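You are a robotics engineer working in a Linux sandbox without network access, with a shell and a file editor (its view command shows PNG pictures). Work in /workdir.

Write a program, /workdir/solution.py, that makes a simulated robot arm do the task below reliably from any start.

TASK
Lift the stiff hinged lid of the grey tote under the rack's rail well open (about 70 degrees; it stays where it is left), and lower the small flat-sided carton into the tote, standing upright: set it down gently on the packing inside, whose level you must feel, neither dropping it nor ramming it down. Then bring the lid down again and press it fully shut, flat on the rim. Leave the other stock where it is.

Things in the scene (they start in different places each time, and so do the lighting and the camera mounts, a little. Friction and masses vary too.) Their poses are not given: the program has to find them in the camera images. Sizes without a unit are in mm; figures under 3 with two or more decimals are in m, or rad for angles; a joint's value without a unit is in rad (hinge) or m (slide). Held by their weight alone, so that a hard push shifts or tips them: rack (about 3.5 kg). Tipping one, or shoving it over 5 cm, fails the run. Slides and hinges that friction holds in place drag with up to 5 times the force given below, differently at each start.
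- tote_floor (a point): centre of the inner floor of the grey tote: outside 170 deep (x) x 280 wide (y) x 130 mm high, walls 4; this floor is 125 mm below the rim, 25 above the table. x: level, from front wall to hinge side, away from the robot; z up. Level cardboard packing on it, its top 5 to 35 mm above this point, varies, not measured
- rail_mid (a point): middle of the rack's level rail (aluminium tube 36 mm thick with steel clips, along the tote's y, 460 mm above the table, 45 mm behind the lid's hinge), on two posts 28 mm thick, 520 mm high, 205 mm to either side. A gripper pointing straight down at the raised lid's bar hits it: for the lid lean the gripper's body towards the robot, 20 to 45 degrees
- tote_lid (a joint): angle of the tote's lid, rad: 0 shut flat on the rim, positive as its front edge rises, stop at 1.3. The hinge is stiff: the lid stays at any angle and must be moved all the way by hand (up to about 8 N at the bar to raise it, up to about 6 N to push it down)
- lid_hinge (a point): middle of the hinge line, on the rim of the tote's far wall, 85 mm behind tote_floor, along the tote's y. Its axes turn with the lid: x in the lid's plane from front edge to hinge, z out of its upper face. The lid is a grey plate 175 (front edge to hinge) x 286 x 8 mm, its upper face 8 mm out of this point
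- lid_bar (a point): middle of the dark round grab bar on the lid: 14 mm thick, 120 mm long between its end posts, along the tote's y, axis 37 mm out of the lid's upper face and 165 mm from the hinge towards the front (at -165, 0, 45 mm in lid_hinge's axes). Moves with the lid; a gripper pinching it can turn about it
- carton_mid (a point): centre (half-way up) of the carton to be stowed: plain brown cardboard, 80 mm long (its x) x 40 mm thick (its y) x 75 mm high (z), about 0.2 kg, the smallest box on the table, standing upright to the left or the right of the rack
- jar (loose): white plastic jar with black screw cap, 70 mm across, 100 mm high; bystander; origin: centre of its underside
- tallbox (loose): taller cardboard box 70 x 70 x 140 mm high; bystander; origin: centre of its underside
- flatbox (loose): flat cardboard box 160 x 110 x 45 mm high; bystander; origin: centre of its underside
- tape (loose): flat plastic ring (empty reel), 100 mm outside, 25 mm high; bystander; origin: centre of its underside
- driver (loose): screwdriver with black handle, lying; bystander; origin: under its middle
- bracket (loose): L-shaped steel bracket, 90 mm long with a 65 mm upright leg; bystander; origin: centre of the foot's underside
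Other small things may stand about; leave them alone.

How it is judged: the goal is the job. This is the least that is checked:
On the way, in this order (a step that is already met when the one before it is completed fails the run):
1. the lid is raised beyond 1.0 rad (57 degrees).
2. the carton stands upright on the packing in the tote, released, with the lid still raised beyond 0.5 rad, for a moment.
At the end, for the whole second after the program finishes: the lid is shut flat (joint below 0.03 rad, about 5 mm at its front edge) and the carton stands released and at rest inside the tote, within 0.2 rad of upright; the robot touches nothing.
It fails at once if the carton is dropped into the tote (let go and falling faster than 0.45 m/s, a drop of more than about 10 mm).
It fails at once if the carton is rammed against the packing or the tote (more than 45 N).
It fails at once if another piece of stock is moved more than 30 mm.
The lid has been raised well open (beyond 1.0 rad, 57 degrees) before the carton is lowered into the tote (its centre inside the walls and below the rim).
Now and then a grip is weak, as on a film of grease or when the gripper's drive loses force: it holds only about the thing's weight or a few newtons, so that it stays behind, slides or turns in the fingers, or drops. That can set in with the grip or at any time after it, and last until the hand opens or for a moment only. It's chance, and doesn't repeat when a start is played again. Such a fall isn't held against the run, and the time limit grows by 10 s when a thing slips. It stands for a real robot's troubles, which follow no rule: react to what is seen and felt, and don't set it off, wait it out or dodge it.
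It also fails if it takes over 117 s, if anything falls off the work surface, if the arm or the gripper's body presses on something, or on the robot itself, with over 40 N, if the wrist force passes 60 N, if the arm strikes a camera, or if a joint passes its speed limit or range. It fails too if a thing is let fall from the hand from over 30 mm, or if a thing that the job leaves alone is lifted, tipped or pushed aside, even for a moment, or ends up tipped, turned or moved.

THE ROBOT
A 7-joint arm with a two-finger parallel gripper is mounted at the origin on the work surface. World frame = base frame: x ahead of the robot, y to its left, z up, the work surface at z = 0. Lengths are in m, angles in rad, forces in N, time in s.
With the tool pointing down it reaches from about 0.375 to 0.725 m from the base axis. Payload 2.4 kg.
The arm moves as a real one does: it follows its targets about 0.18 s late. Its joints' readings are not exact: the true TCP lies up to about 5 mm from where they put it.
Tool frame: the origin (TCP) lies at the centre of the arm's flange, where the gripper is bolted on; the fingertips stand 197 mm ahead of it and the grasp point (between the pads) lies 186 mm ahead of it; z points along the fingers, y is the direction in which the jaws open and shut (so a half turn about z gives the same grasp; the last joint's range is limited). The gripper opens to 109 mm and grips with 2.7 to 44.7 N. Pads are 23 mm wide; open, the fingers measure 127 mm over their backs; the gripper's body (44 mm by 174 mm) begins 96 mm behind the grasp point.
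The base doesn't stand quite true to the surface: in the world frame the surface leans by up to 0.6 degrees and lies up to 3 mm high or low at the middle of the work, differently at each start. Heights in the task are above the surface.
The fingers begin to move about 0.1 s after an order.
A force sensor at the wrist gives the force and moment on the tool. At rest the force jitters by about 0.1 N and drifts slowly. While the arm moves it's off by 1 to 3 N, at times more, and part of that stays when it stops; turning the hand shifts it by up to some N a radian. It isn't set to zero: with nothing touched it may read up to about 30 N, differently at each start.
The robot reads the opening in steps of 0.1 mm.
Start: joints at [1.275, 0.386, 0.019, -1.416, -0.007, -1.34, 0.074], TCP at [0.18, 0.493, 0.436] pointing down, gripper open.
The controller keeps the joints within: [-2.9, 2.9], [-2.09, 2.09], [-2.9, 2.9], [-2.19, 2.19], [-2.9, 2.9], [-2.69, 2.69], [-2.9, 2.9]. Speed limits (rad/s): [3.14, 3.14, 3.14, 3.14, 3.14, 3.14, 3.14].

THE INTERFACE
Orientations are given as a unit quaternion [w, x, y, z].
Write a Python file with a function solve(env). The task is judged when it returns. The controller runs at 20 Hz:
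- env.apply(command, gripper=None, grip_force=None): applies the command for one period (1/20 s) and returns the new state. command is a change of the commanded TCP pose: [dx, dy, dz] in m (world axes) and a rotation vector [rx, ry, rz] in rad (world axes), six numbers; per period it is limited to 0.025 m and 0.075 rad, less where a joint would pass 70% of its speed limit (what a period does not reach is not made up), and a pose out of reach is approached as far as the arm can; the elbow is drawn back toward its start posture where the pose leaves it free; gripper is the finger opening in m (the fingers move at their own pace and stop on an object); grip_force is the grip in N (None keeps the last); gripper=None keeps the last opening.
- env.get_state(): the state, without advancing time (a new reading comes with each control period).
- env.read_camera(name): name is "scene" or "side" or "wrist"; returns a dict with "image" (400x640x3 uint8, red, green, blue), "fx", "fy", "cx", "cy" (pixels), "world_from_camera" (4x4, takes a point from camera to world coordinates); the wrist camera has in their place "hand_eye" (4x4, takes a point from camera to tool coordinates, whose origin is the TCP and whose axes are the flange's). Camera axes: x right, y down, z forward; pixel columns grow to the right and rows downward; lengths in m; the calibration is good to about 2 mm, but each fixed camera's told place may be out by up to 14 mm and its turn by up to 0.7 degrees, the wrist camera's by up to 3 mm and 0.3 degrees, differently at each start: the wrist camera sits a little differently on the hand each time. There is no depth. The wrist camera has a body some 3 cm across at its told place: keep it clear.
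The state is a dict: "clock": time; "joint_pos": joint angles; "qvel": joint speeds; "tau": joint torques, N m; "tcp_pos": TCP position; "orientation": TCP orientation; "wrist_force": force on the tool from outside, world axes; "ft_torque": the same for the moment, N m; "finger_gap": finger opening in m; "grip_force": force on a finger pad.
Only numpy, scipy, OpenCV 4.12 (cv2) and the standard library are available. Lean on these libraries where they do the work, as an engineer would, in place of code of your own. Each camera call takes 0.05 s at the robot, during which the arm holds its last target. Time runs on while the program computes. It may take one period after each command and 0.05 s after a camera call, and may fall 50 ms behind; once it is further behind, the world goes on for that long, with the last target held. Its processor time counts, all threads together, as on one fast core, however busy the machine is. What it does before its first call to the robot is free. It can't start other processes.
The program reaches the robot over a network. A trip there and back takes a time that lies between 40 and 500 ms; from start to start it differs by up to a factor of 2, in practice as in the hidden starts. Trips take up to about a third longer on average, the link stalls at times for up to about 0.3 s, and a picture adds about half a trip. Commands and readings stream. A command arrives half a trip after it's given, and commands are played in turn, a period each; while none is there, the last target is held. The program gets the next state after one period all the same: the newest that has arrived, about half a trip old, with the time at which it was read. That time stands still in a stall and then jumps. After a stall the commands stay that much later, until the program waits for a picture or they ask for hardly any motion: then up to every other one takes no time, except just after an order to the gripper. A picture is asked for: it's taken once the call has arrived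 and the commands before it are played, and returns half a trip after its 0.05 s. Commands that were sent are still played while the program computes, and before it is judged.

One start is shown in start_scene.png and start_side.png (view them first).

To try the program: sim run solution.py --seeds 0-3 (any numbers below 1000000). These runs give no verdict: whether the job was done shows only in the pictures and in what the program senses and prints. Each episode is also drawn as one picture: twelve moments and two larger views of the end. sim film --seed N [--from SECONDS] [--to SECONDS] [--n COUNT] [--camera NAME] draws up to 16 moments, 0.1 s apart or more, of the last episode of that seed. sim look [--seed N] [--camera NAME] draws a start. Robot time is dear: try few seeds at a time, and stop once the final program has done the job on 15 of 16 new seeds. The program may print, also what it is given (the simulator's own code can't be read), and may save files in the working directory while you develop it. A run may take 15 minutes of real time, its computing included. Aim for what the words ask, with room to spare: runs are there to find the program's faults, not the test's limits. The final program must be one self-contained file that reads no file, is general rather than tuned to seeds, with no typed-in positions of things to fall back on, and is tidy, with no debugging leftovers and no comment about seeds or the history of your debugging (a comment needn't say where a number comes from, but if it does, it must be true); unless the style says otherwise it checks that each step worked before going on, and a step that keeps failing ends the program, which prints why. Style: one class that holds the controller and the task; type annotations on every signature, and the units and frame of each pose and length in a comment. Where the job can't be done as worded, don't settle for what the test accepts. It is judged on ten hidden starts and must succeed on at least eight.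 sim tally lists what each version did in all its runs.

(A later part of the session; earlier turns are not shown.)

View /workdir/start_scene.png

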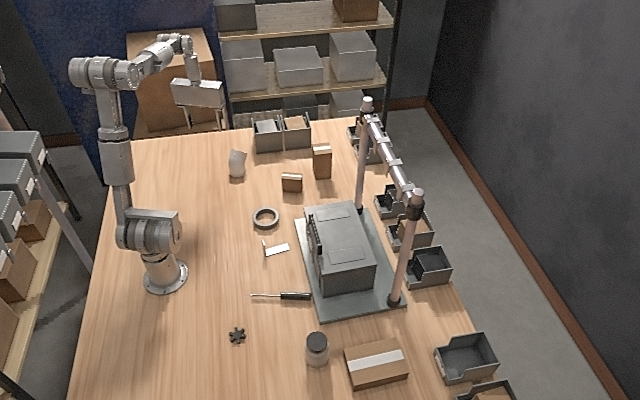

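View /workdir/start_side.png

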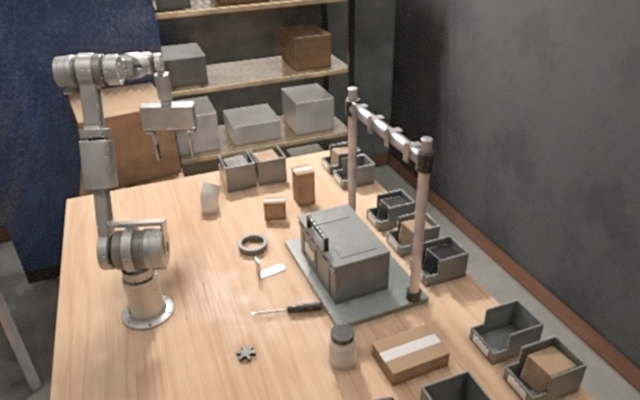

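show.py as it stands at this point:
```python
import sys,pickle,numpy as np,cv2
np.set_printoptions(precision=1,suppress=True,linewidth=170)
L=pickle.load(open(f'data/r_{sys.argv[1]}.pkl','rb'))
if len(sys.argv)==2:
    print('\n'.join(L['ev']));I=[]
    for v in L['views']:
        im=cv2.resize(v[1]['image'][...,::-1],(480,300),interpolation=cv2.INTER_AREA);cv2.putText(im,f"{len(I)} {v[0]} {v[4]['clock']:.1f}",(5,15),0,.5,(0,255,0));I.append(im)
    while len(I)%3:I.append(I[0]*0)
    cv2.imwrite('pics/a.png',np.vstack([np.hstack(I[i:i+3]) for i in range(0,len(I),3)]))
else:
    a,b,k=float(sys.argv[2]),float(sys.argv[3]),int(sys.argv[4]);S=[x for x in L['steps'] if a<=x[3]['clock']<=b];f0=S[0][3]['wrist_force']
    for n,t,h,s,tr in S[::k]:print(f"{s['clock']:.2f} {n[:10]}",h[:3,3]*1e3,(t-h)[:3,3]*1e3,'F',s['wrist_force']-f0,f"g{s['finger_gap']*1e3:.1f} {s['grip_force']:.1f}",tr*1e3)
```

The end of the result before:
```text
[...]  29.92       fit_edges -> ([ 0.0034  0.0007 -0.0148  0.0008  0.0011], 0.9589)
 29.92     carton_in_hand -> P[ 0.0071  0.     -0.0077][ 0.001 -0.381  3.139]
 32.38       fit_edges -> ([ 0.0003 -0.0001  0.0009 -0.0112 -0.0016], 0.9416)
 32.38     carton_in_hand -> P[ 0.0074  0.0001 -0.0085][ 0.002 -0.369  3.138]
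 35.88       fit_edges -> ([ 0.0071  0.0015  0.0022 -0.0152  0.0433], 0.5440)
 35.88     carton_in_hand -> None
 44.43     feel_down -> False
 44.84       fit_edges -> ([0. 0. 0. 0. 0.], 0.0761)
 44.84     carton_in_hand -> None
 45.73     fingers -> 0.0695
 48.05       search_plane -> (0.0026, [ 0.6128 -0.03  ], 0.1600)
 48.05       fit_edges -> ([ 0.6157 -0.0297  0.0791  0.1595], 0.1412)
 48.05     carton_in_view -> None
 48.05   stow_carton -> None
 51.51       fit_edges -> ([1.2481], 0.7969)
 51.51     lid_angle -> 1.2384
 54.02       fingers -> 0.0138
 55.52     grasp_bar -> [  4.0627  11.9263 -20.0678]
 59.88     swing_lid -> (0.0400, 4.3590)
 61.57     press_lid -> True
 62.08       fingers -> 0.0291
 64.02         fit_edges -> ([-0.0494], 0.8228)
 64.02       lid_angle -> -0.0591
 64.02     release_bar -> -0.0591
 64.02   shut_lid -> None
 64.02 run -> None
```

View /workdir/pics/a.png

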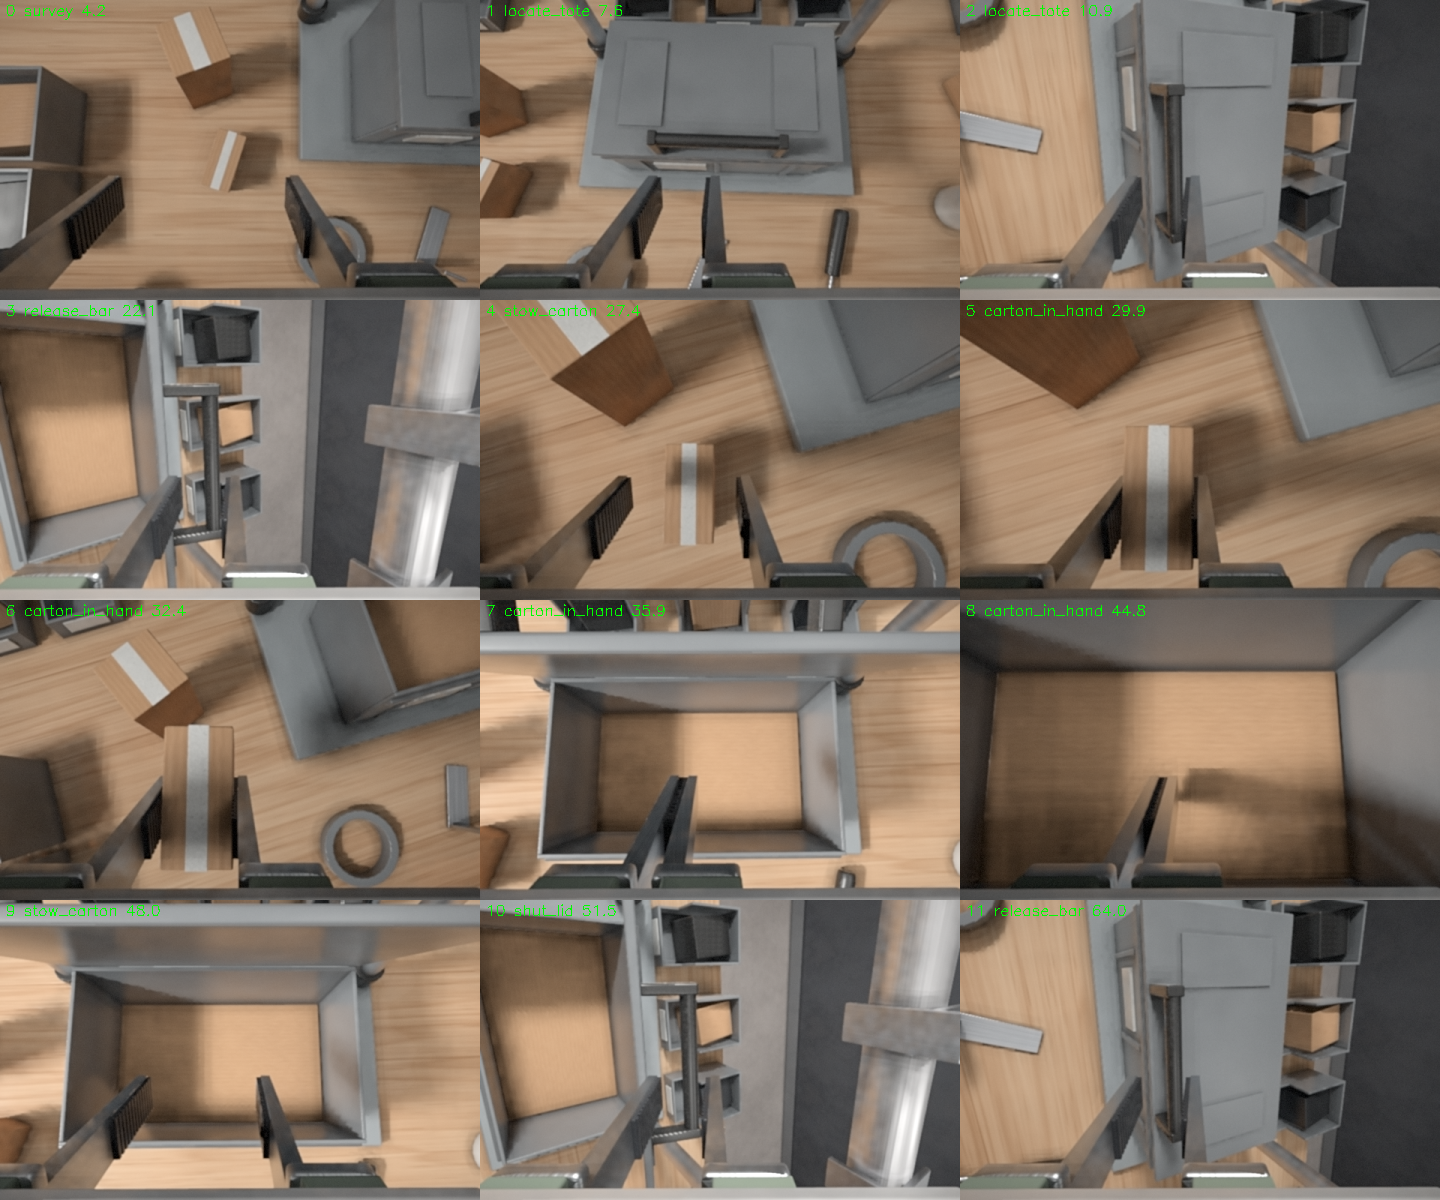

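```bash
cd /workdir; python3 show.py 0 26.6 36 2; sim film --seed 0 --from 32 --to 36 --n 12
```

```bash
cd /workdir; python3 show.py 0 12.7 22 3; echo; python3 show.py 0 53.3 64 3; echo;  python3 show.py 0 37.7 44.5 4
```

```text
26.61 stow_carto [490.4 364.9 123.6] [-0.2 -1.3 -1.4] F [0. 0. 0.] g70.0 0.0 [ 0.8 -0.   2.1]
26.71 stow_carto [490.4 364.6 122.8] [-0.2 -1.  -0.6] F [-0.  -0.  -0.5] g70.0 0.0 [ 0.8 -0.   2.1]
26.80 stow_carto [490.3 364.5 122.4] [-0.1 -0.8 -0.3] F [-0.1 -0.3 -0.3] g70.0 0.0 [ 0.8 -0.   2.1]
27.43 stow_carto [490.2 364.1 121.9] [ 0.1  0.3 -0.1] F [ 0.2  0.1 -0.3] g70.0 0.0 [ 0.8 -0.   2.1]
27.52 stow_carto [490.2 364.1 121.9] [ 0.1  0.2 -4.2] F [ 0.1  0.  -0.3] g70.0 0.0 [ 0.8 -0.   2.1]
27.62 stow_carto [490.1 364.1 121.8] [  0.1   0.  -11.8] F [ 0.2 -0.1 -0.1] g70.0 0.0 [ 0.8 -0.   2.1]
27.72 stow_carto [490.2 364.1 121.5] [ -0.   -0.2 -21.7] F [ 0.1  0.1 -0.3] g70.0 0.0 [ 0.8 -0.   2.1]
27.82 stow_carto [490.1 364.2 118.8] [  0.   -0.4 -30.8] F [-0.   0.1  0.2] g70.0 0.0 [ 0.8 -0.   2.1]
27.93 stow_carto [489.9 364.1 113. ] [  0.1  -0.6 -36.7] F [ 0.1 -0.5 -0.1] g70.0 0.0 [ 0.8 -0.   2.1]
28.02 stow_carto [489.9 363.9 104.7] [  0.1  -0.6 -38.7] F [0.6 0.3 0.4] g70.0 0.0 [ 0.8 -0.   2.1]
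28.12 stow_carto [489.9 363.7  94.7] [  0.   -0.5 -36.4] F [0.2 0.8 0.2] g70.0 0.0 [ 0.8 -0.   2.1]
28.22 stow_carto [489.9 363.5  84.5] [  0.1  -0.4 -30.2] F [-0.6  0.7 -0.2] g70.0 0.0 [ 0.8 -0.   2.1]
28.32 stow_carto [489.7 363.2  72.8] [  0.2  -0.1 -19.1] F [-0.   0.4  0.1] g70.0 0.0 [ 0.8 -0.   2.1]
28.43 stow_carto [489.7 363.   63.8] [  0.3   0.1 -10.1] F [-0.7 -0.2  0.3] g70.0 0.0 [ 0.8 -0.   2.1]
28.52 stow_carto [489.6 362.9  57.7] [ 0.3  0.2 -4. ] F [-0.2 -0.4 -0.6] g70.0 0.0 [ 0.8 -0.   2.1]
28.62 stow_carto [489.7 362.8  54.8] [ 0.3  0.2 -1.1] F [ 0.2  0.2 -0.7] g70.0 0.0 [ 0.8 -0.   2.1]
28.73 stow_carto [489.9 362.9  53.9] [ 0.1  0.2 -0.2] F [ 0.1  0.3 -0.1] g70.0 0.0 [ 0.8 -0.   2.1]
28.82 stow_carto [490.  362.8  53.7] [-0.1  0.3  0. ] F [-0.2  0.2 -0.3] g70.0 0.0 [ 0.8 -0.   2.1]
28.93 fingers [489.9 362.8  53.5] [0.1 0.  0.1] F [ 0.2  0.1 -0. ] g70.0 0.0 [ 0.8 -0.   2.1]
29.02 fingers [489.8 362.8  53.4] [0.2 0.  0.2] F [ 0.1  0.5 -0. ] g70.0 0.0 [ 0.8 -0.   2.1]
29.12 fingers [489.7 362.7  53.3] [0.3 0.1 0.3] F [ 0.3  0.2 -0.1] g70.0 0.0 [ 0.8 -0.   2.1]
29.23 fingers [489.7 362.7  53.2] [0.4 0.2 0.4] F [-0.2 -0.2 -0.3] g66.8 0.0 [ 0.8 -0.   2.1]
29.32 fingers [489.6 362.6  53.1] [0.4 0.2 0.5] F [ 0.3 -0.1  0.1] g54.1 0.0 [ 0.8 -0.   2.1]
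29.43 fingers [490.2 364.2  53.2] [-0.2 -1.4  0.4] F [ 2.3  3.4 -1.5] g39.9 14.5 [ 0.8 -0.   2.1]
29.52 fingers [490.  364.1  53.1] [ 0.1 -1.3  0.5] F [ 0.5  1.5 -0.3] g39.9 18.0 [ 0.8 -0.   2.1]
29.98 stow_carto [489.5 363.1  53.1] [ 0.5 -0.2  1.4] F [0.4 2.  0.1] g39.9 18.0 [ 0.8 -0.   2.1]
30.07 stow_carto [489.5 363.   53.1] [ 0.5 -0.1  7.9] F [ 0.4  1.5 -0.1] g39.9 18.0 [ 0.8 -0.   2.1]
30.15 stow_carto [489.5 362.9  53.1] [ 0.5 -0.  20.5] F [0.1 1.4 0.1] g39.9 18.0 [ 0.8 -0.   2.1]
30.15 stow_carto [489.5 362.9  53.1] [ 0.5 -0.  38.2] F [0.1 1.4 0.1] g39.9 18.0 [ 0.8 -0.   2.1]
30.38 stow_carto [488.  359.9  54.2] [ 2.   3.  58.6] F [ 0.1  0.2 -3.3] g39.9 18.0 [ 0.8 -0.   2.1]
30.47 stow_carto [488.9 360.   56.7] [ 1.   2.9 79.7] F [ 0.4  0.1 -2.6] g39.9 18.0 [ 0.8 -0.   2.1]
30.57 stow_carto [489.1 360.5  60.9] [ 0.8  2.5 99.7] F [ 0.2 -1.  -3.6] g39.9 18.0 [ 0.8 -0.   2.1]
30.68 stow_carto [489.2 361.6  71.1] [  0.8   1.4 112.3] F [-0.5 -0.3 -2.9] g39.9 18.0 [ 0.8 -0.   2.1]
30.77 stow_carto [489.2 362.6  87.2] [  0.8   0.5 116. ] F [-0.5  1.2 -3. ] g39.9 18.0 [ 0.8 -0.   2.1]
30.87 stow_carto [489.1 363.  105.2] [  0.8   0.  113.2] F [-0.6  0.4 -2.6] g39.9 18.0 [ 0.8 -0.   2.1]
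30.98 stow_carto [489.4 363.1 129.4] [ 0.6 -0.  98.6] F [-0.4  0.1 -1.8] g39.9 18.0 [ 0.8 -0.   2.1]
31.07 stow_carto [489.5 363.2 152.9] [ 0.5 -0.1 78.5] F [-0.6 -0.3 -2.4] g39.9 18.0 [ 0.8 -0.   2.1]
31.18 stow_carto [489.5 363.3 175.5] [ 0.4 -0.2 55.9] F [-0.2  0.6 -2.5] g39.9 18.0 [ 0.8 -0.   2.1]
31.27 stow_carto [489.4 363.3 195.6] [ 0.5 -0.2 35.7] F [ 0.   1.4 -3.1] g39.9 18.0 [ 0.8 -0.   2.1]
31.38 stow_carto [489.4 363.2 211.8] [ 0.6 -0.1 19.6] F [-0.3 -0.1 -2.5] g39.9 18.0 [ 0.8 -0.   2.1]
31.48 stow_carto [489.3 363.2 222.8] [ 0.6 -0.1  8.6] F [-0.1  0.3 -1.3] g39.9 18.0 [ 0.8 -0.   2.1]
31.57 stow_carto [489.3 363.2 228. ] [ 0.6 -0.1  3.4] F [-0.3 -0.1 -2. ] g39.9 18.0 [ 0.8 -0.   2.1]
31.68 stow_carto [489.2 363.1 229.7] [ 0.7 -0.   1.7] F [ 0.1  0.1 -2.3] g39.9 18.0 [ 0.8 -0.   2.1]
31.77 stow_carto [489.2 363.1 230.2] [0.7 0.  1.2] F [ 0.1  0.  -2.3] g39.9 18.0 [ 0.8 -0.   2.1]
31.88 stow_carto [489.2 363.1 230.4] [ 0.7 -0.   1. ] F [ 0.1  0.1 -2.3] g39.9 18.0 [ 0.8 -0.   2.1]
32.48 stow_carto [489.7 363.2 231.1] [ 0.2 -2.5 -0.7] F [ 0.   0.2 -2.4] g39.9 18.0 [ 0.8 -0.   2.1]
32.58 stow_carto [489.7 363.2 231.1] [ 2.  -9.7 -0.7] F [ 0.2  0.3 -2.4] g39.9 18.0 [ 0.8 -0.   2.1]
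32.68 stow_carto [489.7 363.2 231.2] [  5.  -21.5  -0.7] F [ 0.   0.1 -2.4] g39.9 18.0 [ 0.8 -0.   2.1]
32.78 stow_carto [490.6 362.6 232. ] [  8.3 -36.9  -1.5] F [ 0.2  0.6 -1.5] g39.9 18.0 [ 0.8 -0.   2.1]
32.88 stow_carto [491.7 357.9 232. ] [ 12.3 -52.   -1.4] F [ 0.7 -0.1 -2.1] g39.9 18.0 [ 0.8 -0.   2.1]
32.98 stow_carto [493.9 348.9 231.7] [ 16.1 -66.   -1.1] F [ 0.   0.9 -1.9] g39.9 18.0 [ 0.8 -0.   2.1]
33.08 stow_carto [497.9 334.9 232.2] [ 18.7 -77.6  -1.4] F [0.2 1.4 0.4] g23.2 0.0 [ 0.8 -0.   2.1]
33.18 stow_carto [502.7 317.4 232.6] [ 20.9 -87.4  -1.8] F [1.5 1.3 0.9] g3.3 0.0 [ 0.8 -0.   2.1]
33.28 stow_carto [508.3 296.5 232.8] [ 22.7 -94.9  -1.9] F [ 1.3  2.8 -0.2] g0.5 0.0 [ 0.8 -0.   2.1]
33.38 stow_carto [514.6 272.7 233. ] [ 23.8 -99.7  -2. ] F [-0.9  0.7  0.1] g0.5 0.0 [ 0.8 -0.   2.1]
33.48 stow_carto [521.4 246.6 233.1] [  24.2 -101.6   -2. ] F [0.6 2.5 0.1] g0.5 0.0 [ 0.8 -0.   2.1]
33.58 stow_carto [528.6 219.1 233.2] [  23.9 -100.5   -2.1] F [ 0.4  0.8 -0.1] g0.5 0.0 [ 0.8 -0.   2.1]
33.67 stow_carto [535.3 193.1 233.3] [ 23.5 -98.9  -2.1] F [0.8 1.3 1.1] g0.5 0.0 [ 0.8 -0.   2.1]
33.78 stow_carto [543.2 161.5 233.5] [ 21.1 -88.7  -2.2] F [1.2 0.  0.5] g0.5 0.0 [ 0.8 -0.   2.1]
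33.88 stow_carto [550.2 133.4 233.5] [ 18.8 -78.7  -2.2] F [1.1 0.3 0.3] g0.5 0.0 [ 0.8 -0.   2.1]
33.98 stow_carto [556.8 106.5 233.6] [ 15.8 -65.7  -2.2] F [0.1 1.3 1.1] g0.5 0.0 [ 0.8 -0.   2.1]
34.08 stow_carto [562.5  82.5 233.5] [ 12.6 -51.2  -2.2] F [0.5 1.3 1.3] g0.5 0.0 [ 0.8 -0.   2.1]
34.18 stow_carto [566.   62.1 232.3] [ 10.4 -35.7  -0.9] F [-0.5  1.2 -1.1] g0.5 0.0 [ 0.8 -0.   2.1]
34.28 stow_carto [569.5  45.5 232.4] [  7.  -19.7  -1. ] F [-0.2  1.8 -0.1] g0.5 0.0 [ 0.8 -0.   2.1]
34.38 stow_carto [572.4  33.3 233.3] [ 4.1 -7.5 -1.9] F [-0.5  1.5  0.3] g0.5 0.0 [ 0.8 -0.   2.1]
34.48 stow_carto [574.2  25.8 234. ] [ 2.3  0.1 -2.7] F [ 0.1  1.8 -0. ] g0.5 0.0 [ 0.8 -0.   2.1]
34.58 stow_carto [575.5  23.8 233.8] [ 0.9  2.  -2.4] F [ 0.   1.9 -0.2] g0.5 0.0 [ 0.8 -0.   2.1]
34.68 stow_carto [576.2  24.3 233.2] [ 0.3  1.5 -1.8] F [0.1 2.3 0.3] g0.5 0.0 [ 0.8 -0.   2.1]
34.78 stow_carto [576.5  25.1 232.6] [-0.   0.7 -1.2] F [0.4 2.6 0. ] g0.5 0.0 [ 0.8 -0.   2.1]
34.88 stow_carto [576.6  26.1 232.3] [-0.2 -0.2 -0.9] F [-0.   2.8  0.1] g0.5 0.0 [ 0.8 -0.   2.1]
34.98 stow_carto [576.7  27.3 232.1] [-0.2 -1.5 -0.7] F [ 0.1  2.2 -0.5] g0.5 0.0 [ 0.8 -0.   2.1]
35.08 stow_carto [576.7  28.5 232. ] [-0.2 -2.7 -0.6] F [ 0.3  2.3 -0.2] g0.5 0.0 [ 0.8 -0.   2.1]
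35.17 stow_carto [576.8  27.7 232. ] [-0.3 -1.9 -0.6] F [ 0.1  2.1 -0.4] g0.5 0.0 [ 0.8 -0.   2.1]
35.28 stow_carto [576.9  26.9 232. ] [-0.4 -1.1 -0.6] F [-0.3  2.5 -0.1] g0.5 0.0 [ 0.8 -0.   2.1]
35.38 stow_carto [577.   26.4 232. ] [-0.5 -0.6 -0.6] F [ 0.2  2.4 -0.3] g0.5 0.0 [ 0.8 -0.   2.1]
35.48 stow_carto [577.1  26.1 231.9] [-0.6 -0.3 -0.6] F [-0.   2.3 -0.3] g0.5 0.0 [ 0.8 -0.   2.1]
35.93 stow_carto [577.4  25.9 231.9] [-0.2  0.1 -0.3] F [-0.3  2.3 -0.2] g0.5 0.0 [ 0.8 -0.   2.1]
picture: /workdir/pics/part_0_0.png
```

```text
12.70 grasp_bar [527.4  27.8 191.8] [-0. -0.  0.] F [0. 0. 0.] g30.0 0.0 [0. 0. 0.]
12.85 fingers [527.4  27.8 191.7] [-0.  -0.   0.1] F [-0.2 -0.   0.1] g30.0 0.0 [0. 0. 0.]
13.00 fingers [527.4  27.8 191.7] [-0.  -0.   0.2] F [ 0.  -0.1 -0. ] g30.0 0.0 [0. 0. 0.]
13.14 fingers [527.4  27.8 191.6] [-0.  -0.   0.2] F [ 0.  -0.1  0.1] g15.2 0.2 [0. 0. 0.]
13.30 fingers [528.   27.8 192. ] [-0.6  0.  -0.1] F [ 1.5 -0.2  0. ] g13.8 6.0 [0. 0. 0.]
13.45 grasp_bar [528.   27.8 192. ] [-0.6 -0.  -0.1] F [2.3 0.2 0.4] g13.8 6.0 [ 0.1 -0.   0. ]
13.60 grasp_bar [528.   27.8 192. ] [-0.5 -0.  -0. ] F [ 2.7 -0.   0.1] g13.4 25.0 [ 0.2 -0.   0.1]
13.74 grasp_bar [528.   27.8 192. ] [-0.3 -0.   0. ] F [3.  0.  0.1] g13.4 25.0 [ 0.3 -0.   0.2]
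13.90 grasp_bar [528.   27.8 192. ] [-0.2 -0.   0.1] F [2.5 0.  0.6] g13.4 25.0 [ 0.4 -0.   0.2]
14.05 grasp_bar [528.   27.8 192. ] [-0.1 -0.   0.2] F [2.6 0.3 1.2] g13.4 25.0 [ 0.6 -0.   0.3]
14.19 grasp_bar [528.   27.8 191.9] [ 0.1 -0.   0.3] F [3.2 0.  1.5] g13.4 25.0 [ 0.7 -0.   0.4]
14.34 grasp_bar [528.   27.8 191.9] [ 0.3 -0.   0.4] F [2.9 0.1 1.5] g13.4 25.0 [ 0.9 -0.   0.5]
14.50 grasp_bar [528.   27.8 191.9] [ 0.5 -0.   0.5] F [2.7 0.3 1.6] g13.4 25.0 [ 1.1 -0.   0.6]
14.65 grasp_bar [528.   27.8 191.9] [ 0.6 -0.1  0.5] F [2.1 0.  1.8] g13.4 25.0 [ 1.3 -0.1  0.7]
14.80 grasp_bar [528.   27.8 191.9] [ 0.7 -0.   0.6] F [1.4 0.1 2. ] g13.4 25.0 [ 1.4 -0.1  0.7]
14.95 swing_lid [528.   27.8 191.9] [ 1.  -0.1  1.5] F [1.3 0.4 1.9] g13.4 25.0 [ 1.4 -0.1  0.7]
15.10 swing_lid [528.   27.8 191.9] [ 1.9 -0.1  4.6] F [1.5 0.8 2.1] g13.4 25.0 [ 1.4 -0.1  0.7]
15.25 swing_lid [528.   27.8 192. ] [ 3.6 -0.2  9.8] F [ 2.6  0.6 -1.2] g13.4 25.0 [ 1.4 -0.1  0.7]
15.40 swing_lid [528.1  27.8 192.5] [ 6.1 -0.3 16.2] F [ 6.5  0.3 -8.4] g13.4 25.0 [ 1.5 -0.1  0.7]
15.54 swing_lid [528.6  27.7 194.3] [ 8.7 -0.4 21.4] F [ 5.8  0.3 -9.3] g13.4 25.0 [ 1.8 -0.1  0.6]
15.70 swing_lid [530.1  27.7 199.3] [10.8 -0.4 23.3] F [ 5.7  0.9 -9.8] g13.4 25.0 [ 2.1 -0.1  0.4]
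15.85 swing_lid [532.1  27.6 205.4] [12.6 -0.5 23.8] F [ 2.5  1.3 -9. ] g13.4 25.0 [ 2.3 -0.1  0.3]
16.00 swing_lid [535.3  27.4 214.1] [13.3 -0.5 21.8] F [-2.9  1.9 -6.6] g13.4 25.0 [ 2.4 -0.1  0.3]
16.15 swing_lid [538.8  27.3 222.3] [13.9 -0.5 20.1] F [-7.2  2.2 -5.6] g13.4 25.0 [ 2.4 -0.1  0.3]
16.30 swing_lid [542.   27.2 228.9] [15.1 -0.6 19.8] F [-9.2  1.9 -4.3] g13.4 25.0 [ 2.4 -0.1  0.3]
16.40 swing_lid [544.3  27.1 233.2] [17.5 -0.7 21.7] F [-12.1   2.1  -2.2] g13.4 25.0 [ 2.3 -0.1  0.4]
16.60 swing_lid [549.2  26.9 241.7] [17.4 -0.7 19.2] F [-14.8   2.6   0.3] g13.4 25.0 [ 2.1 -0.1  0.5]
16.75 swing_lid [552.8  26.8 247.3] [18.7 -0.8 19.5] F [-16.5   3.1   1.9] g13.4 25.0 [ 1.8 -0.1  0.8]
16.90 swing_lid [557.3  26.6 253.6] [19.5 -0.8 19. ] F [-16.    2.8   3. ] g13.4 25.0 [ 1.5 -0.1  1.1]
17.05 swing_lid [562.9  26.3 260.8] [19.3 -0.8 17.3] F [-14.4   1.9   2.5] g13.4 25.0 [ 1.2 -0.   1.4]
17.20 swing_lid [569.   26.1 268.2] [19.  -0.8 14.9] F [-9.8  1.5 -1.3] g13.4 25.0 [ 1.1 -0.   1.6]
17.34 swing_lid [574.3  25.9 273.8] [19.8 -0.8 14. ] F [-9.6  1.7 -1.5] g13.4 25.0 [ 1.  -0.   1.7]
17.49 swing_lid [580.   25.7 279.5] [20.4 -0.9 12.7] F [-9.1  2.  -2. ] g13.4 25.0 [ 1.  -0.   1.7]
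17.65 swing_lid [586.5  25.5 285.2] [20.5 -0.9 11.1] F [-9.6  2.5 -1. ] g13.4 25.0 [ 1.  -0.   1.8]
17.80 swing_lid [592.9  25.3 290.3] [20.8 -1.   9.8] F [-9.8  2.3  1.1] g13.4 25.0 [ 0.9 -0.   1.8]
17.94 swing_lid [599.3  25.  294.8] [21.3 -1.   8.9] F [-9.2  2.5  0.9] g13.4 25.0 [ 0.9 -0.   1.9]
18.10 swing_lid [606.4  24.7 299.3] [21.2 -1.   7.5] F [-9.9  1.8  1.1] g13.4 25.0 [ 0.9 -0.   2. ]
18.25 swing_lid [613.3  24.5 303.2] [21.5 -1.   6.5] F [-9.5  1.4  0.2] g13.4 25.0 [ 0.9 -0.   2. ]
18.40 swing_lid [620.4  24.2 306.6] [21.7 -1.   5.5] F [-8.   2.1  0.5] g13.4 25.0 [ 0.9 -0.   2. ]
18.54 swing_lid [627.2  24.  309.9] [22.3 -1.1  4.5] F [-9.3  2.1  2. ] g13.4 25.0 [ 0.8 -0.   2. ]
18.70 swing_lid [634.9  23.7 312.9] [22.1 -1.1  3.3] F [-7.3  1.7  0.1] g13.4 25.0 [ 0.8 -0.   2.1]
18.85 swing_lid [642.2  23.4 315.1] [22.4 -1.1  2.5] F [-8.1  2.3  0.2] g13.4 25.0 [ 0.8 -0.   2.1]
19.00 swing_lid [649.7  23.1 317.3] [22.4 -1.1  1.5] F [-7.7  1.1 -0.1] g13.4 25.0 [ 0.8 -0.   2.1]
19.14 swing_lid [656.7  22.8 318.9] [21.1 -1.1  0.5] F [-7.9  1.6  0.1] g13.4 25.0 [ 0.8 -0.   2.1]
19.30 swing_lid [664.4  22.5 320.2] [16.4 -0.9 -0.5] F [-8.1  1.9 -0.2] g13.4 25.0 [ 0.8 -0.   2.1]
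19.45 open_lid [671.2  22.2 321.2] [ 9.6 -0.6 -1.4] F [-7.3  2.2  0.1] g13.4 25.0 [ 0.8 -0.   2.1]
19.60 open_lid [676.1  22.  321.7] [ 4.7 -0.4 -2. ] F [-7.   2.2  0.2] g13.4 25.0 [ 0.8 -0.   2.1]
19.75 open_lid [678.  22. 322.] [ 2.8 -0.4 -2.3] F [-6.7  1.6 -0.1] g13.4 25.0 [ 0.8 -0.   2.1]
19.90 open_lid [678.3  22.  322. ] [ 2.5 -0.3 -2.3] F [-7.   1.7 -0.1] g13.4 25.0 [ 0.8 -0.   2.1]
20.05 fingers [678.4  22.  322. ] [ 2.4 -0.3 -2.3] F [-6.9  1.7 -0.1] g13.4 25.0 [ 0.8 -0.   2.1]
20.20 fingers [678.5  21.9 322. ] [ 2.3 -0.3 -2.3] F [-6.   1.3 -1.1] g13.6 9.7 [ 0.8 -0.   2.1]
20.35 fingers [681.8  20.6 324.6] [-1.   1.  -4.9] F [-0.1 -0.3  0. ] g27.8 0.0 [ 0.8 -0.   2.1]
20.50 release_ba [682.1  20.8 323. ] [-3.   0.9 -0.9] F [ 0.2 -0.3 -0.2] g29.9 0.0 [ 0.8 -0.   2.1]
20.65 release_ba [682.1  21.4 322. ] [-11.3   0.6  12. ] F [ 0.4 -0.1 -0. ] g30.0 0.0 [ 0.8 -0.   2.1]
20.80 release_ba [680.7  21.4 320.6] [-22.    1.1  30.8] F [ 0.3 -0.3 -0.2] g30.0 0.0 [ 0.8 -0.   2.1]
20.95 release_ba [674.5  20.4 326.8] [-27.2   2.6  40.8] F [-0.3 -0.5 -0.1] g30.0 0.0 [ 0.8 -0.   2.1]
21.10 release_ba [663.4  20.3 341.2] [-22.2   2.9  35.3] F [ 0.7 -0.  -0.1] g30.0 0.0 [ 0.8 -0.   2.1]
21.25 release_ba [652.5  22.6 359.1] [-11.8   0.7  17.9] F [ 0.9 -0.2  0.4] g30.0 0.0 [ 0.8 -0.   2.1]
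21.40 release_ba [644.5  24.1 371.7] [-3.7 -0.9  5.4] F [-0.   0.5  0.1] g30.0 0.0 [ 0.8 -0.   2.1]
21.55 release_ba [641.4  23.6 375.7] [-0.7 -0.3  1.4] F [-0.6  0.4 -0.1] g30.0 0.0 [ 0.8 -0.   2.1]
21.70 release_ba [640.7  23.6 376.4] [-0.  -0.3  0.7] F [-0.2 -0.2 -0.4] g30.0 0.0 [ 0.8 -0.   2.1]

53.33 grasp_bar [682.   22.2 319.2] [ 0.2 -0.7  0.6] F [0. 0. 0.] g30.0 0.0 [ 0.8 -0.   2.1]
53.47 fingers [681.9  22.2 318.9] [0.1 0.  0.2] F [-0.1  0.1  0.2] g30.0 0.0 [ 0.8 -0.   2.1]
53.62 fingers [681.7  22.2 318.5] [0.3 0.  0.6] F [-0.1  0.  -0.3] g30.0 0.0 [ 0.8 -0.   2.1]
53.77 fingers [682.   22.2 319. ] [-0.   0.   0.1] F [-0.2  0.  -0.3] g20.9 0.0 [ 0.8 -0.   2.1]
53.92 fingers [681.2  22.2 318.4] [ 0.8 -0.   0.8] F [-4.   0.1 -0.7] g13.8 6.0 [ 0.8 -0.   2.1]
54.08 grasp_bar [681.2  22.2 318.3] [ 1.  -0.7  1.4] F [-4.7  0.2 -0.5] g13.8 6.0 [ 0.8 -0.   2. ]
54.22 grasp_bar [681.2  22.2 318.4] [ 0.7 -0.7  1.2] F [-5.4  0.3 -0.6] g13.8 6.0 [ 0.6 -0.   1.8]
54.38 grasp_bar [681.2  22.2 318.4] [ 0.5 -0.7  1.1] F [-4.9  0.5 -1.4] g13.4 25.0 [ 0.3 -0.   1.7]
54.52 grasp_bar [681.2  22.2 318.4] [ 0.2 -0.6  0.9] F [-5.1  0.7 -1.9] g13.4 25.0 [ 0.1 -0.   1.5]
54.67 grasp_bar [681.2  22.2 318.4] [-0.  -0.6  0.7] F [-5.   0.7 -2.8] g13.4 25.0 [-0.2  0.   1.3]
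54.82 grasp_bar [681.2  22.2 318.4] [-0.3 -0.6  0.4] F [-4.8  0.8 -4. ] g13.4 25.0 [-0.5  0.   1.1]
54.98 grasp_bar [681.2  22.2 318.5] [-0.7 -0.6  0.2] F [-5.1  1.2 -6. ] g13.4 25.0 [-0.8  0.   0.9]
55.12 grasp_bar [681.2  22.2 318.5] [-1.1 -0.6 -0.1] F [-5.1  1.3 -7.5] g13.4 25.0 [-1.2  0.   0.6]
55.27 grasp_bar [681.2  22.2 318.5] [-1.5 -0.6 -0.4] F [-5.   1.2 -6.7] g13.4 25.0 [-1.6  0.1  0.3]
55.42 grasp_bar [681.2  22.2 318.5] [-1.9 -0.5 -0.7] F [-5.4  1.2 -5.5] g13.4 25.0 [-2.   0.1  0.1]
55.58 swing_lid [681.3  22.2 318.4] [-2.4 -0.5 -0.8] F [-5.3  1.1 -4.5] g13.4 25.0 [-2.3  0.1 -0.1]
55.73 swing_lid [681.3  22.2 318.4] [-5.  -0.4 -1. ] F [-5.4  1.1 -3.2] g13.4 25.0 [-2.3  0.1 -0.2]
55.88 swing_lid [681.4  22.2 318.4] [-9.8 -0.2 -1.5] F [-5.8  1.3 -1.7] g13.4 25.0 [-2.3  0.1 -0.2]
56.02 swing_lid [681.3  22.2 318.5] [-16.5   0.   -2.5] F [ 4.6  0.3 -5.7] g13.4 25.0 [-2.3  0.1 -0.2]
56.17 swing_lid [677.1  22.3 318.2] [-19.9   0.2  -3.6] F [ 5.7  0.5 -7. ] g13.4 25.0 [-2.2  0.1 -0.3]
56.33 swing_lid [671.4  22.5 317.8] [-21.7   0.3  -5.1] F [ 6.5  0.4 -7.2] g13.4 25.0 [-2.2  0.1 -0.5]
56.48 swing_lid [664.6  22.8 317. ] [-22.2   0.4  -6.6] F [ 6.3  0.1 -5.7] g13.4 25.0 [-2.1  0.1 -0.8]
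56.62 swing_lid [657.5  23.  316. ] [-22.4   0.5  -8.1] F [ 6.7  0.7 -5.6] g13.4 25.0 [-2.1  0.1 -0.9]
56.77 swing_lid [650.7  23.2 314.7] [-22.9   0.5  -9.7] F [ 6.8 -0.5 -4.4] g13.4 25.0 [-2.   0.1 -1.1]
56.92 swing_lid [644.1  23.4 313.2] [-23.3   0.6 -11.3] F [ 7.1  0.3 -4.4] g13.4 25.0 [-1.9  0.1 -1.2]
57.08 swing_lid [637.3  23.7 311.4] [-23.4   0.6 -12.9] F [ 6.2  0.7 -3.1] g13.4 25.0 [-1.9  0.1 -1.3]
57.23 swing_lid [630.6  23.9 309.3] [-23.5   0.7 -14.5] F [ 6.5  0.1 -1.8] g13.4 25.0 [-1.9  0.1 -1.4]
57.37 swing_lid [624.4  24.1 307.1] [-23.9   0.7 -16.2] F [ 4.9 -0.8  0. ] g13.4 25.0 [-1.8  0.1 -1.4]
57.52 swing_lid [616.6  24.4 303.9] [-22.6   0.7 -17.3] F [3.2 0.  7.2] g13.4 25.0 [-1.8  0.1 -1.4]
57.67 swing_lid [608.9  24.6 299.7] [-21.2   0.7 -17.5] F [ 0.8 -0.   6.7] g13.4 25.0 [-1.9  0.1 -1.4]
57.83 swing_lid [602.2  24.8 295.4] [-20.5   0.8 -18. ] F [ 1.7 -0.   7. ] g13.4 25.0 [-1.9  0.1 -1.4]
57.98 swing_lid [595.7  25.1 290.7] [-19.9   0.8 -18.4] F [1.9 0.7 5.7] g13.4 25.0 [-1.9  0.1 -1.3]
58.12 swing_lid [589.4  25.3 285.8] [-19.2   0.8 -18.7] F [1.9 0.4 6.1] g13.4 25.0 [-1.9  0.1 -1.3]
58.27 swing_lid [583.6  25.5 280.9] [-18.8   0.8 -19.4] F [2.5 0.4 4.6] g13.4 25.0 [-1.9  0.1 -1.3]
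58.42 swing_lid [577.5  25.7 275.2] [-17.8   0.8 -19.4] F [1.8 0.  5.5] g13.4 25.0 [-1.9  0.1 -1.3]
58.57 swing_lid [571.2  25.9 268.7] [-16.3   0.7 -18.9] F [ 2.3 -0.3  4.5] g13.4 25.0 [-1.9  0.1 -1.3]
58.73 swing_lid [563.9  26.2 260.5] [-13.7   0.7 -17. ] F [1.8 0.  3.9] g13.4 25.0 [-1.9  0.1 -1.3]
58.88 swing_lid [558.3  26.4 253.6] [-12.3   0.7 -16.5] F [ 3.1 -0.   3.2] g13.4 25.0 [-1.9  0.1 -1.3]
59.02 swing_lid [553.1  26.5 247.1] [-11.1   0.7 -16.5] F [ 1.4 -0.2  4.6] g13.4 25.0 [-1.9  0.1 -1.3]
59.17 swing_lid [548.9  26.7 241.2] [-10.6   0.7 -17.4] F [ 2.7 -0.3  3.4] g13.4 25.0 [-1.9  0.1 -1.3]
59.32 swing_lid [544.7  26.8 234.6] [ -9.7   0.6 -17.8] F [2.6 0.1 2.9] g13.4 25.0 [-1.9  0.1 -1.3]
59.48 swing_lid [540.5  27.  227.8] [ -8.6   0.6 -18. ] F [ 2.3 -0.4  4.2] g13.4 25.0 [-1.9  0.1 -1.3]
59.62 swing_lid [537.2  27.1 221.7] [ -7.9   0.6 -18.6] F [ 2.5 -0.2  3.6] g13.4 25.0 [-1.9  0.1 -1.3]
59.77 swing_lid [534.   27.2 214.7] [ -6.2   0.5 -16.2] F [ 2.  -0.   3.5] g13.4 25.0 [-1.9  0.1 -1.3]
59.92 press_lid [531.1  27.3 207. ] [ -3.8   0.5 -10.2] F [ 2.3 -0.4  3.6] g13.4 25.0 [-1.9  0.1 -1.3]
60.08 press_lid [529.1  27.4 201.4] [-2.1  0.4 -5.6] F [ 2.5 -0.6  3.1] g13.4 25.0 [-1.9  0.1 -1.3]
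60.23 press_lid [528.1  27.4 198.3] [-1.4  0.4 -3.5] F [2.2 0.1 3.6] g13.4 25.0 [-1.9  0.1 -1.3]
60.38 press_lid [527.7  27.4 196.8] [-1.3  0.4 -3. ] F [2.1 0.1 3.4] g13.4 25.0 [-1.9  0.1 -1.3]
60.52 press_lid [527.3  27.5 195.8] [-1.2  0.4 -3. ] F [ 2.2 -0.2  3.5] g13.4 25.0 [-1.9  0.1 -1.3]
60.67 press_lid [527.   27.5 194.8] [-1.2  0.4 -3. ] F [ 2.2 -0.6  3.5] g13.4 25.0 [-1.9  0.1 -1.3]
60.83 press_lid [526.8  27.5 194.1] [-1.3  0.4 -3.2] F [ 0.9 -0.7  6.5] g13.4 25.0 [-1.9  0.1 -1.3]
60.98 press_lid [526.9  27.5 194. ] [-1.6  0.4 -4.1] F [-2.  -0.4 11.1] g13.4 25.0 [-1.9  0.1 -1.3]
61.12 press_lid [526.9  27.5 194. ] [-2.   0.4 -5. ] F [-4.5 -0.4 14.8] g13.4 25.0 [-2.1  0.1 -1.3]
61.27 press_lid [526.9  27.5 193.9] [-2.1  0.4 -4.9] F [-5.8 -0.2 17.9] g13.4 25.0 [-2.2  0.1 -1.2]
61.42 press_lid [526.9  27.5 193.8] [-1.7  0.4 -3.5] F [-8.6  0.2 22.1] g13.4 25.0 [-2.2  0.1 -1.2]
61.57 press_lid [526.9  27.5 193.8] [-1.5  0.4 -2.8] F [-8.2  0.5 21.8] g13.4 25.0 [-2.2  0.1 -1.2]
61.71 fingers [526.9  27.5 193.9] [-1.5  0.4 -2.8] F [-5.8  0.1 20.2] g13.4 25.0 [-2.2  0.1 -1.2]
61.88 fingers [526.8  27.5 193.9] [-1.5  0.4 -2.9] F [-1.8 -0.2 14.8] g13.4 25.0 [-2.2  0.1 -1.2]
62.02 fingers [522.3  27.8 188.9] [3.1 0.1 2.2] F [-0.6  0.1 -1. ] g27.4 0.0 [-2.2  0.1 -1.2]
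62.17 release_ba [522.8  29.3 188.9] [ 1.2 -1.4  4.9] F [ 0.  -0.2  0.1] g29.9 0.0 [-2.2  0.1 -1.2]
62.33 release_ba [523.3  29.2 189.2] [-6.  -1.  17.2] F [-0.5 -0.3 -0.4] g30.0 0.0 [-2.2  0.1 -1.2]
62.48 release_ba [524.3  28.8 190.2] [-16.9  -0.2  34.9] F [ 0.1  0.  -0.3] g30.0 0.0 [-2.2  0.1 -1.2]
62.62 release_ba [521.4  27.6 196.5] [-23.1   1.4  46. ] F [ 0.3  0.4 -0.5] g30.0 0.0 [-2.2  0.1 -1.2]
62.77 release_ba [515.1  26.7 210.9] [-21.8   2.5  41.1] F [ 0.8 -1.1  0.1] g30.0 0.0 [-2.2  0.1 -1.2]
62.92 release_ba [505.6  27.5 229.8] [-12.7   1.7  22.8] F [-0.5 -0.  -0.3] g30.0 0.0 [-2.2  0.1 -1.2]
63.07 release_ba [498.3  28.9 244. ] [-5.4  0.3  8.7] F [-0.8  0.6  0.5] g30.0 0.0 [-2.2  0.1 -1.2]
63.23 release_ba [494.4  28.8 251.3] [-1.5  0.4  1.4] F [-0.1  0.3 -0.6] g30.0 0.0 [-2.2  0.1 -1.2]
63.38 release_ba [493.5  29.2 252.6] [-0.5 -0.   0.1] F [ 0.1  0.2 -0.1] g30.0 0.0 [-2.2  0.1 -1.2]
63.52 release_ba [493.3  29.8 252.9] [-0.4 -0.6 -0.2] F [-0.3  0.  -0. ] g30.0 0.0 [-2.2  0.1 -1.2]

37.73 stow_carto [586.2  25.  122.4] [ 0.3  0.4 -1.1] F [0. 0. 0.] g0.5 0.0 [ 0.8 -0.   2.1]
37.92 stow_carto [586.3  24.5 121.7] [ 0.2  0.9 -0.3] F [ 0.1 -0.3 -0.1] g0.5 0.0 [ 0.8 -0.   2.1]
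38.13 feel_down [586.2  24.6 121.4] [ 0.1 -0.1 -1.4] F [-0.2 -0.1 -0.1] g0.5 0.0 [ 0.8 -0.   2.1]
38.33 feel_down [586.4  25.1 121.1] [-0.  -0.6 -2.6] F [ 0.6 -0.  -0.2] g0.5 0.0 [ 0.8 -0.   2.1]
38.52 feel_down [586.3  25.2 119.6] [ 0.1 -0.7 -2.8] F [ 0.3  0.  -0. ] g0.5 0.0 [ 0.8 -0.   2.1]
38.73 feel_down [586.2  25.3 118. ] [ 0.1 -0.8 -2.8] F [ 0.3  0.3 -0.2] g0.5 0.0 [ 0.8 -0.   2.1]
38.93 feel_down [586.2  25.3 116.4] [ 0.1 -0.8 -2.7] F [ 0.3  0.2 -0.4] g0.5 0.0 [ 0.8 -0.   2.1]
39.13 feel_down [586.2  25.3 114.8] [ 0.1 -0.8 -2.7] F [ 0.   0.5 -0.2] g0.5 0.0 [ 0.8 -0.   2.1]
39.33 feel_down [586.2  25.3 113.2] [ 0.1 -0.8 -2.8] F [-0.1  0.4 -0.4] g0.5 0.0 [ 0.8 -0.   2.1]
39.53 feel_down [586.2  25.3 111.6] [ 0.1 -0.8 -2.7] F [ 0.   0.2 -0.3] g0.5 0.0 [ 0.8 -0.   2.1]
39.73 feel_down [586.2  25.3 110. ] [ 0.1 -0.8 -2.7] F [0.2 0.1 0.2] g0.5 0.0 [ 0.8 -0.   2.1]
39.93 feel_down [586.2  25.3 108.4] [ 0.1 -0.8 -2.7] F [0.3 0.3 0.3] g0.5 0.0 [ 0.8 -0.   2.1]
40.13 feel_down [586.2  25.3 106.8] [ 0.1 -0.8 -2.7] F [ 0.1  0.3 -0.5] g0.5 0.0 [ 0.8 -0.   2.1]
40.33 feel_down [586.2  25.3 105.2] [ 0.1 -0.8 -2.7] F [ 0.3  0.1 -0.5] g0.5 0.0 [ 0.8 -0.   2.1]
40.53 feel_down [586.2  25.3 103.6] [ 0.1 -0.8 -2.7] F [0.3 0.2 0. ] g0.5 0.0 [ 0.8 -0.   2.1]
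40.73 feel_down [586.2  25.3 102. ] [ 0.1 -0.8 -2.8] F [0.1 0.2 0. ] g0.5 0.0 [ 0.8 -0.   2.1]
40.93 feel_down [586.2  25.3 100.4] [ 0.1 -0.8 -2.7] F [-0.1  0.4  0. ] g0.5 0.0 [ 0.8 -0.   2.1]
41.12 feel_down [586.2  25.3  98.8] [ 0.1 -0.8 -2.8] F [-0.2  0.4 -0. ] g0.5 0.0 [ 0.8 -0.   2.1]
41.33 feel_down [586.2  25.3  97.2] [ 0.1 -0.8 -2.7] F [ 0.2  0.2 -0.1] g0.5 0.0 [ 0.8 -0.   2.1]
41.53 feel_down [586.2  25.3  95.6] [ 0.1 -0.8 -2.7] F [ 0.1  0.  -0.1] g0.5 0.0 [ 0.8 -0.   2.1]
41.73 feel_down [586.2  25.3  94. ] [ 0.1 -0.8 -2.7] F [-0.1  0.3 -0.2] g0.5 0.0 [ 0.8 -0.   2.1]
41.93 feel_down [586.2  25.3  92.4] [ 0.1 -0.8 -2.7] F [ 0.2  0.  -0. ] g0.5 0.0 [ 0.8 -0.   2.1]
42.13 feel_down [586.2  25.3  90.8] [ 0.1 -0.8 -2.7] F [ 0.3 -0.2 -0.4] g0.5 0.0 [ 0.8 -0.   2.1]
42.33 feel_down [586.2  25.3  89.2] [ 0.1 -0.8 -2.7] F [ 0.  -0.4 -0.4] g0.5 0.0 [ 0.8 -0.   2.1]
42.53 feel_down [586.2  25.3  87.6] [ 0.1 -0.8 -2.7] F [-0.1 -0.1 -0.2] g0.5 0.0 [ 0.8 -0.   2.1]
42.73 feel_down [586.2  25.3  86. ] [ 0.1 -0.8 -2.7] F [ 0.2  0.  -0.2] g0.5 0.0 [ 0.8 -0.   2.1]
42.92 feel_down [586.2  25.3  84.4] [ 0.1 -0.8 -2.8] F [-0.   0.  -0.3] g0.5 0.0 [ 0.8 -0.   2.1]
43.13 feel_down [586.2  25.3  82.8] [ 0.1 -0.8 -2.7] F [ 0.1  0.  -0. ] g0.5 0.0 [ 0.8 -0.   2.1]
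43.33 feel_down [586.2  25.3  81.2] [ 0.1 -0.8 -2.8] F [ 0.2  0.1 -0.2] g0.5 0.0 [ 0.8 -0.   2.1]
43.52 feel_down [586.2  25.3  79.6] [ 0.1 -0.8 -2.8] F [-0.1  0.1 -0. ] g0.5 0.0 [ 0.8 -0.   2.1]
43.73 feel_down [586.2  25.3  78. ] [ 0.1 -0.8 -2.7] F [-0.2  0.5  0. ] g0.5 0.0 [ 0.8 -0.   2.1]
43.88 feel_down [586.2  25.3  76.8] [ 0.1 -0.8 -3.2] F [ 0.3 -0.2 -0.1] g0.5 0.0 [ 0.8 -0.   2.1]
44.13 feel_down [586.2  25.3  74.8] [ 0.1 -0.8 -2.8] F [ 0.1 -0.1 -0.2] g0.5 0.0 [ 0.8 -0.   2.1]
44.33 feel_down [586.2  25.3  73.7] [ 0.1 -0.8 -3.3] F [-0.   0.  -0.2] g0.5 0.0 [ 0.8 -0.   2.1]
```

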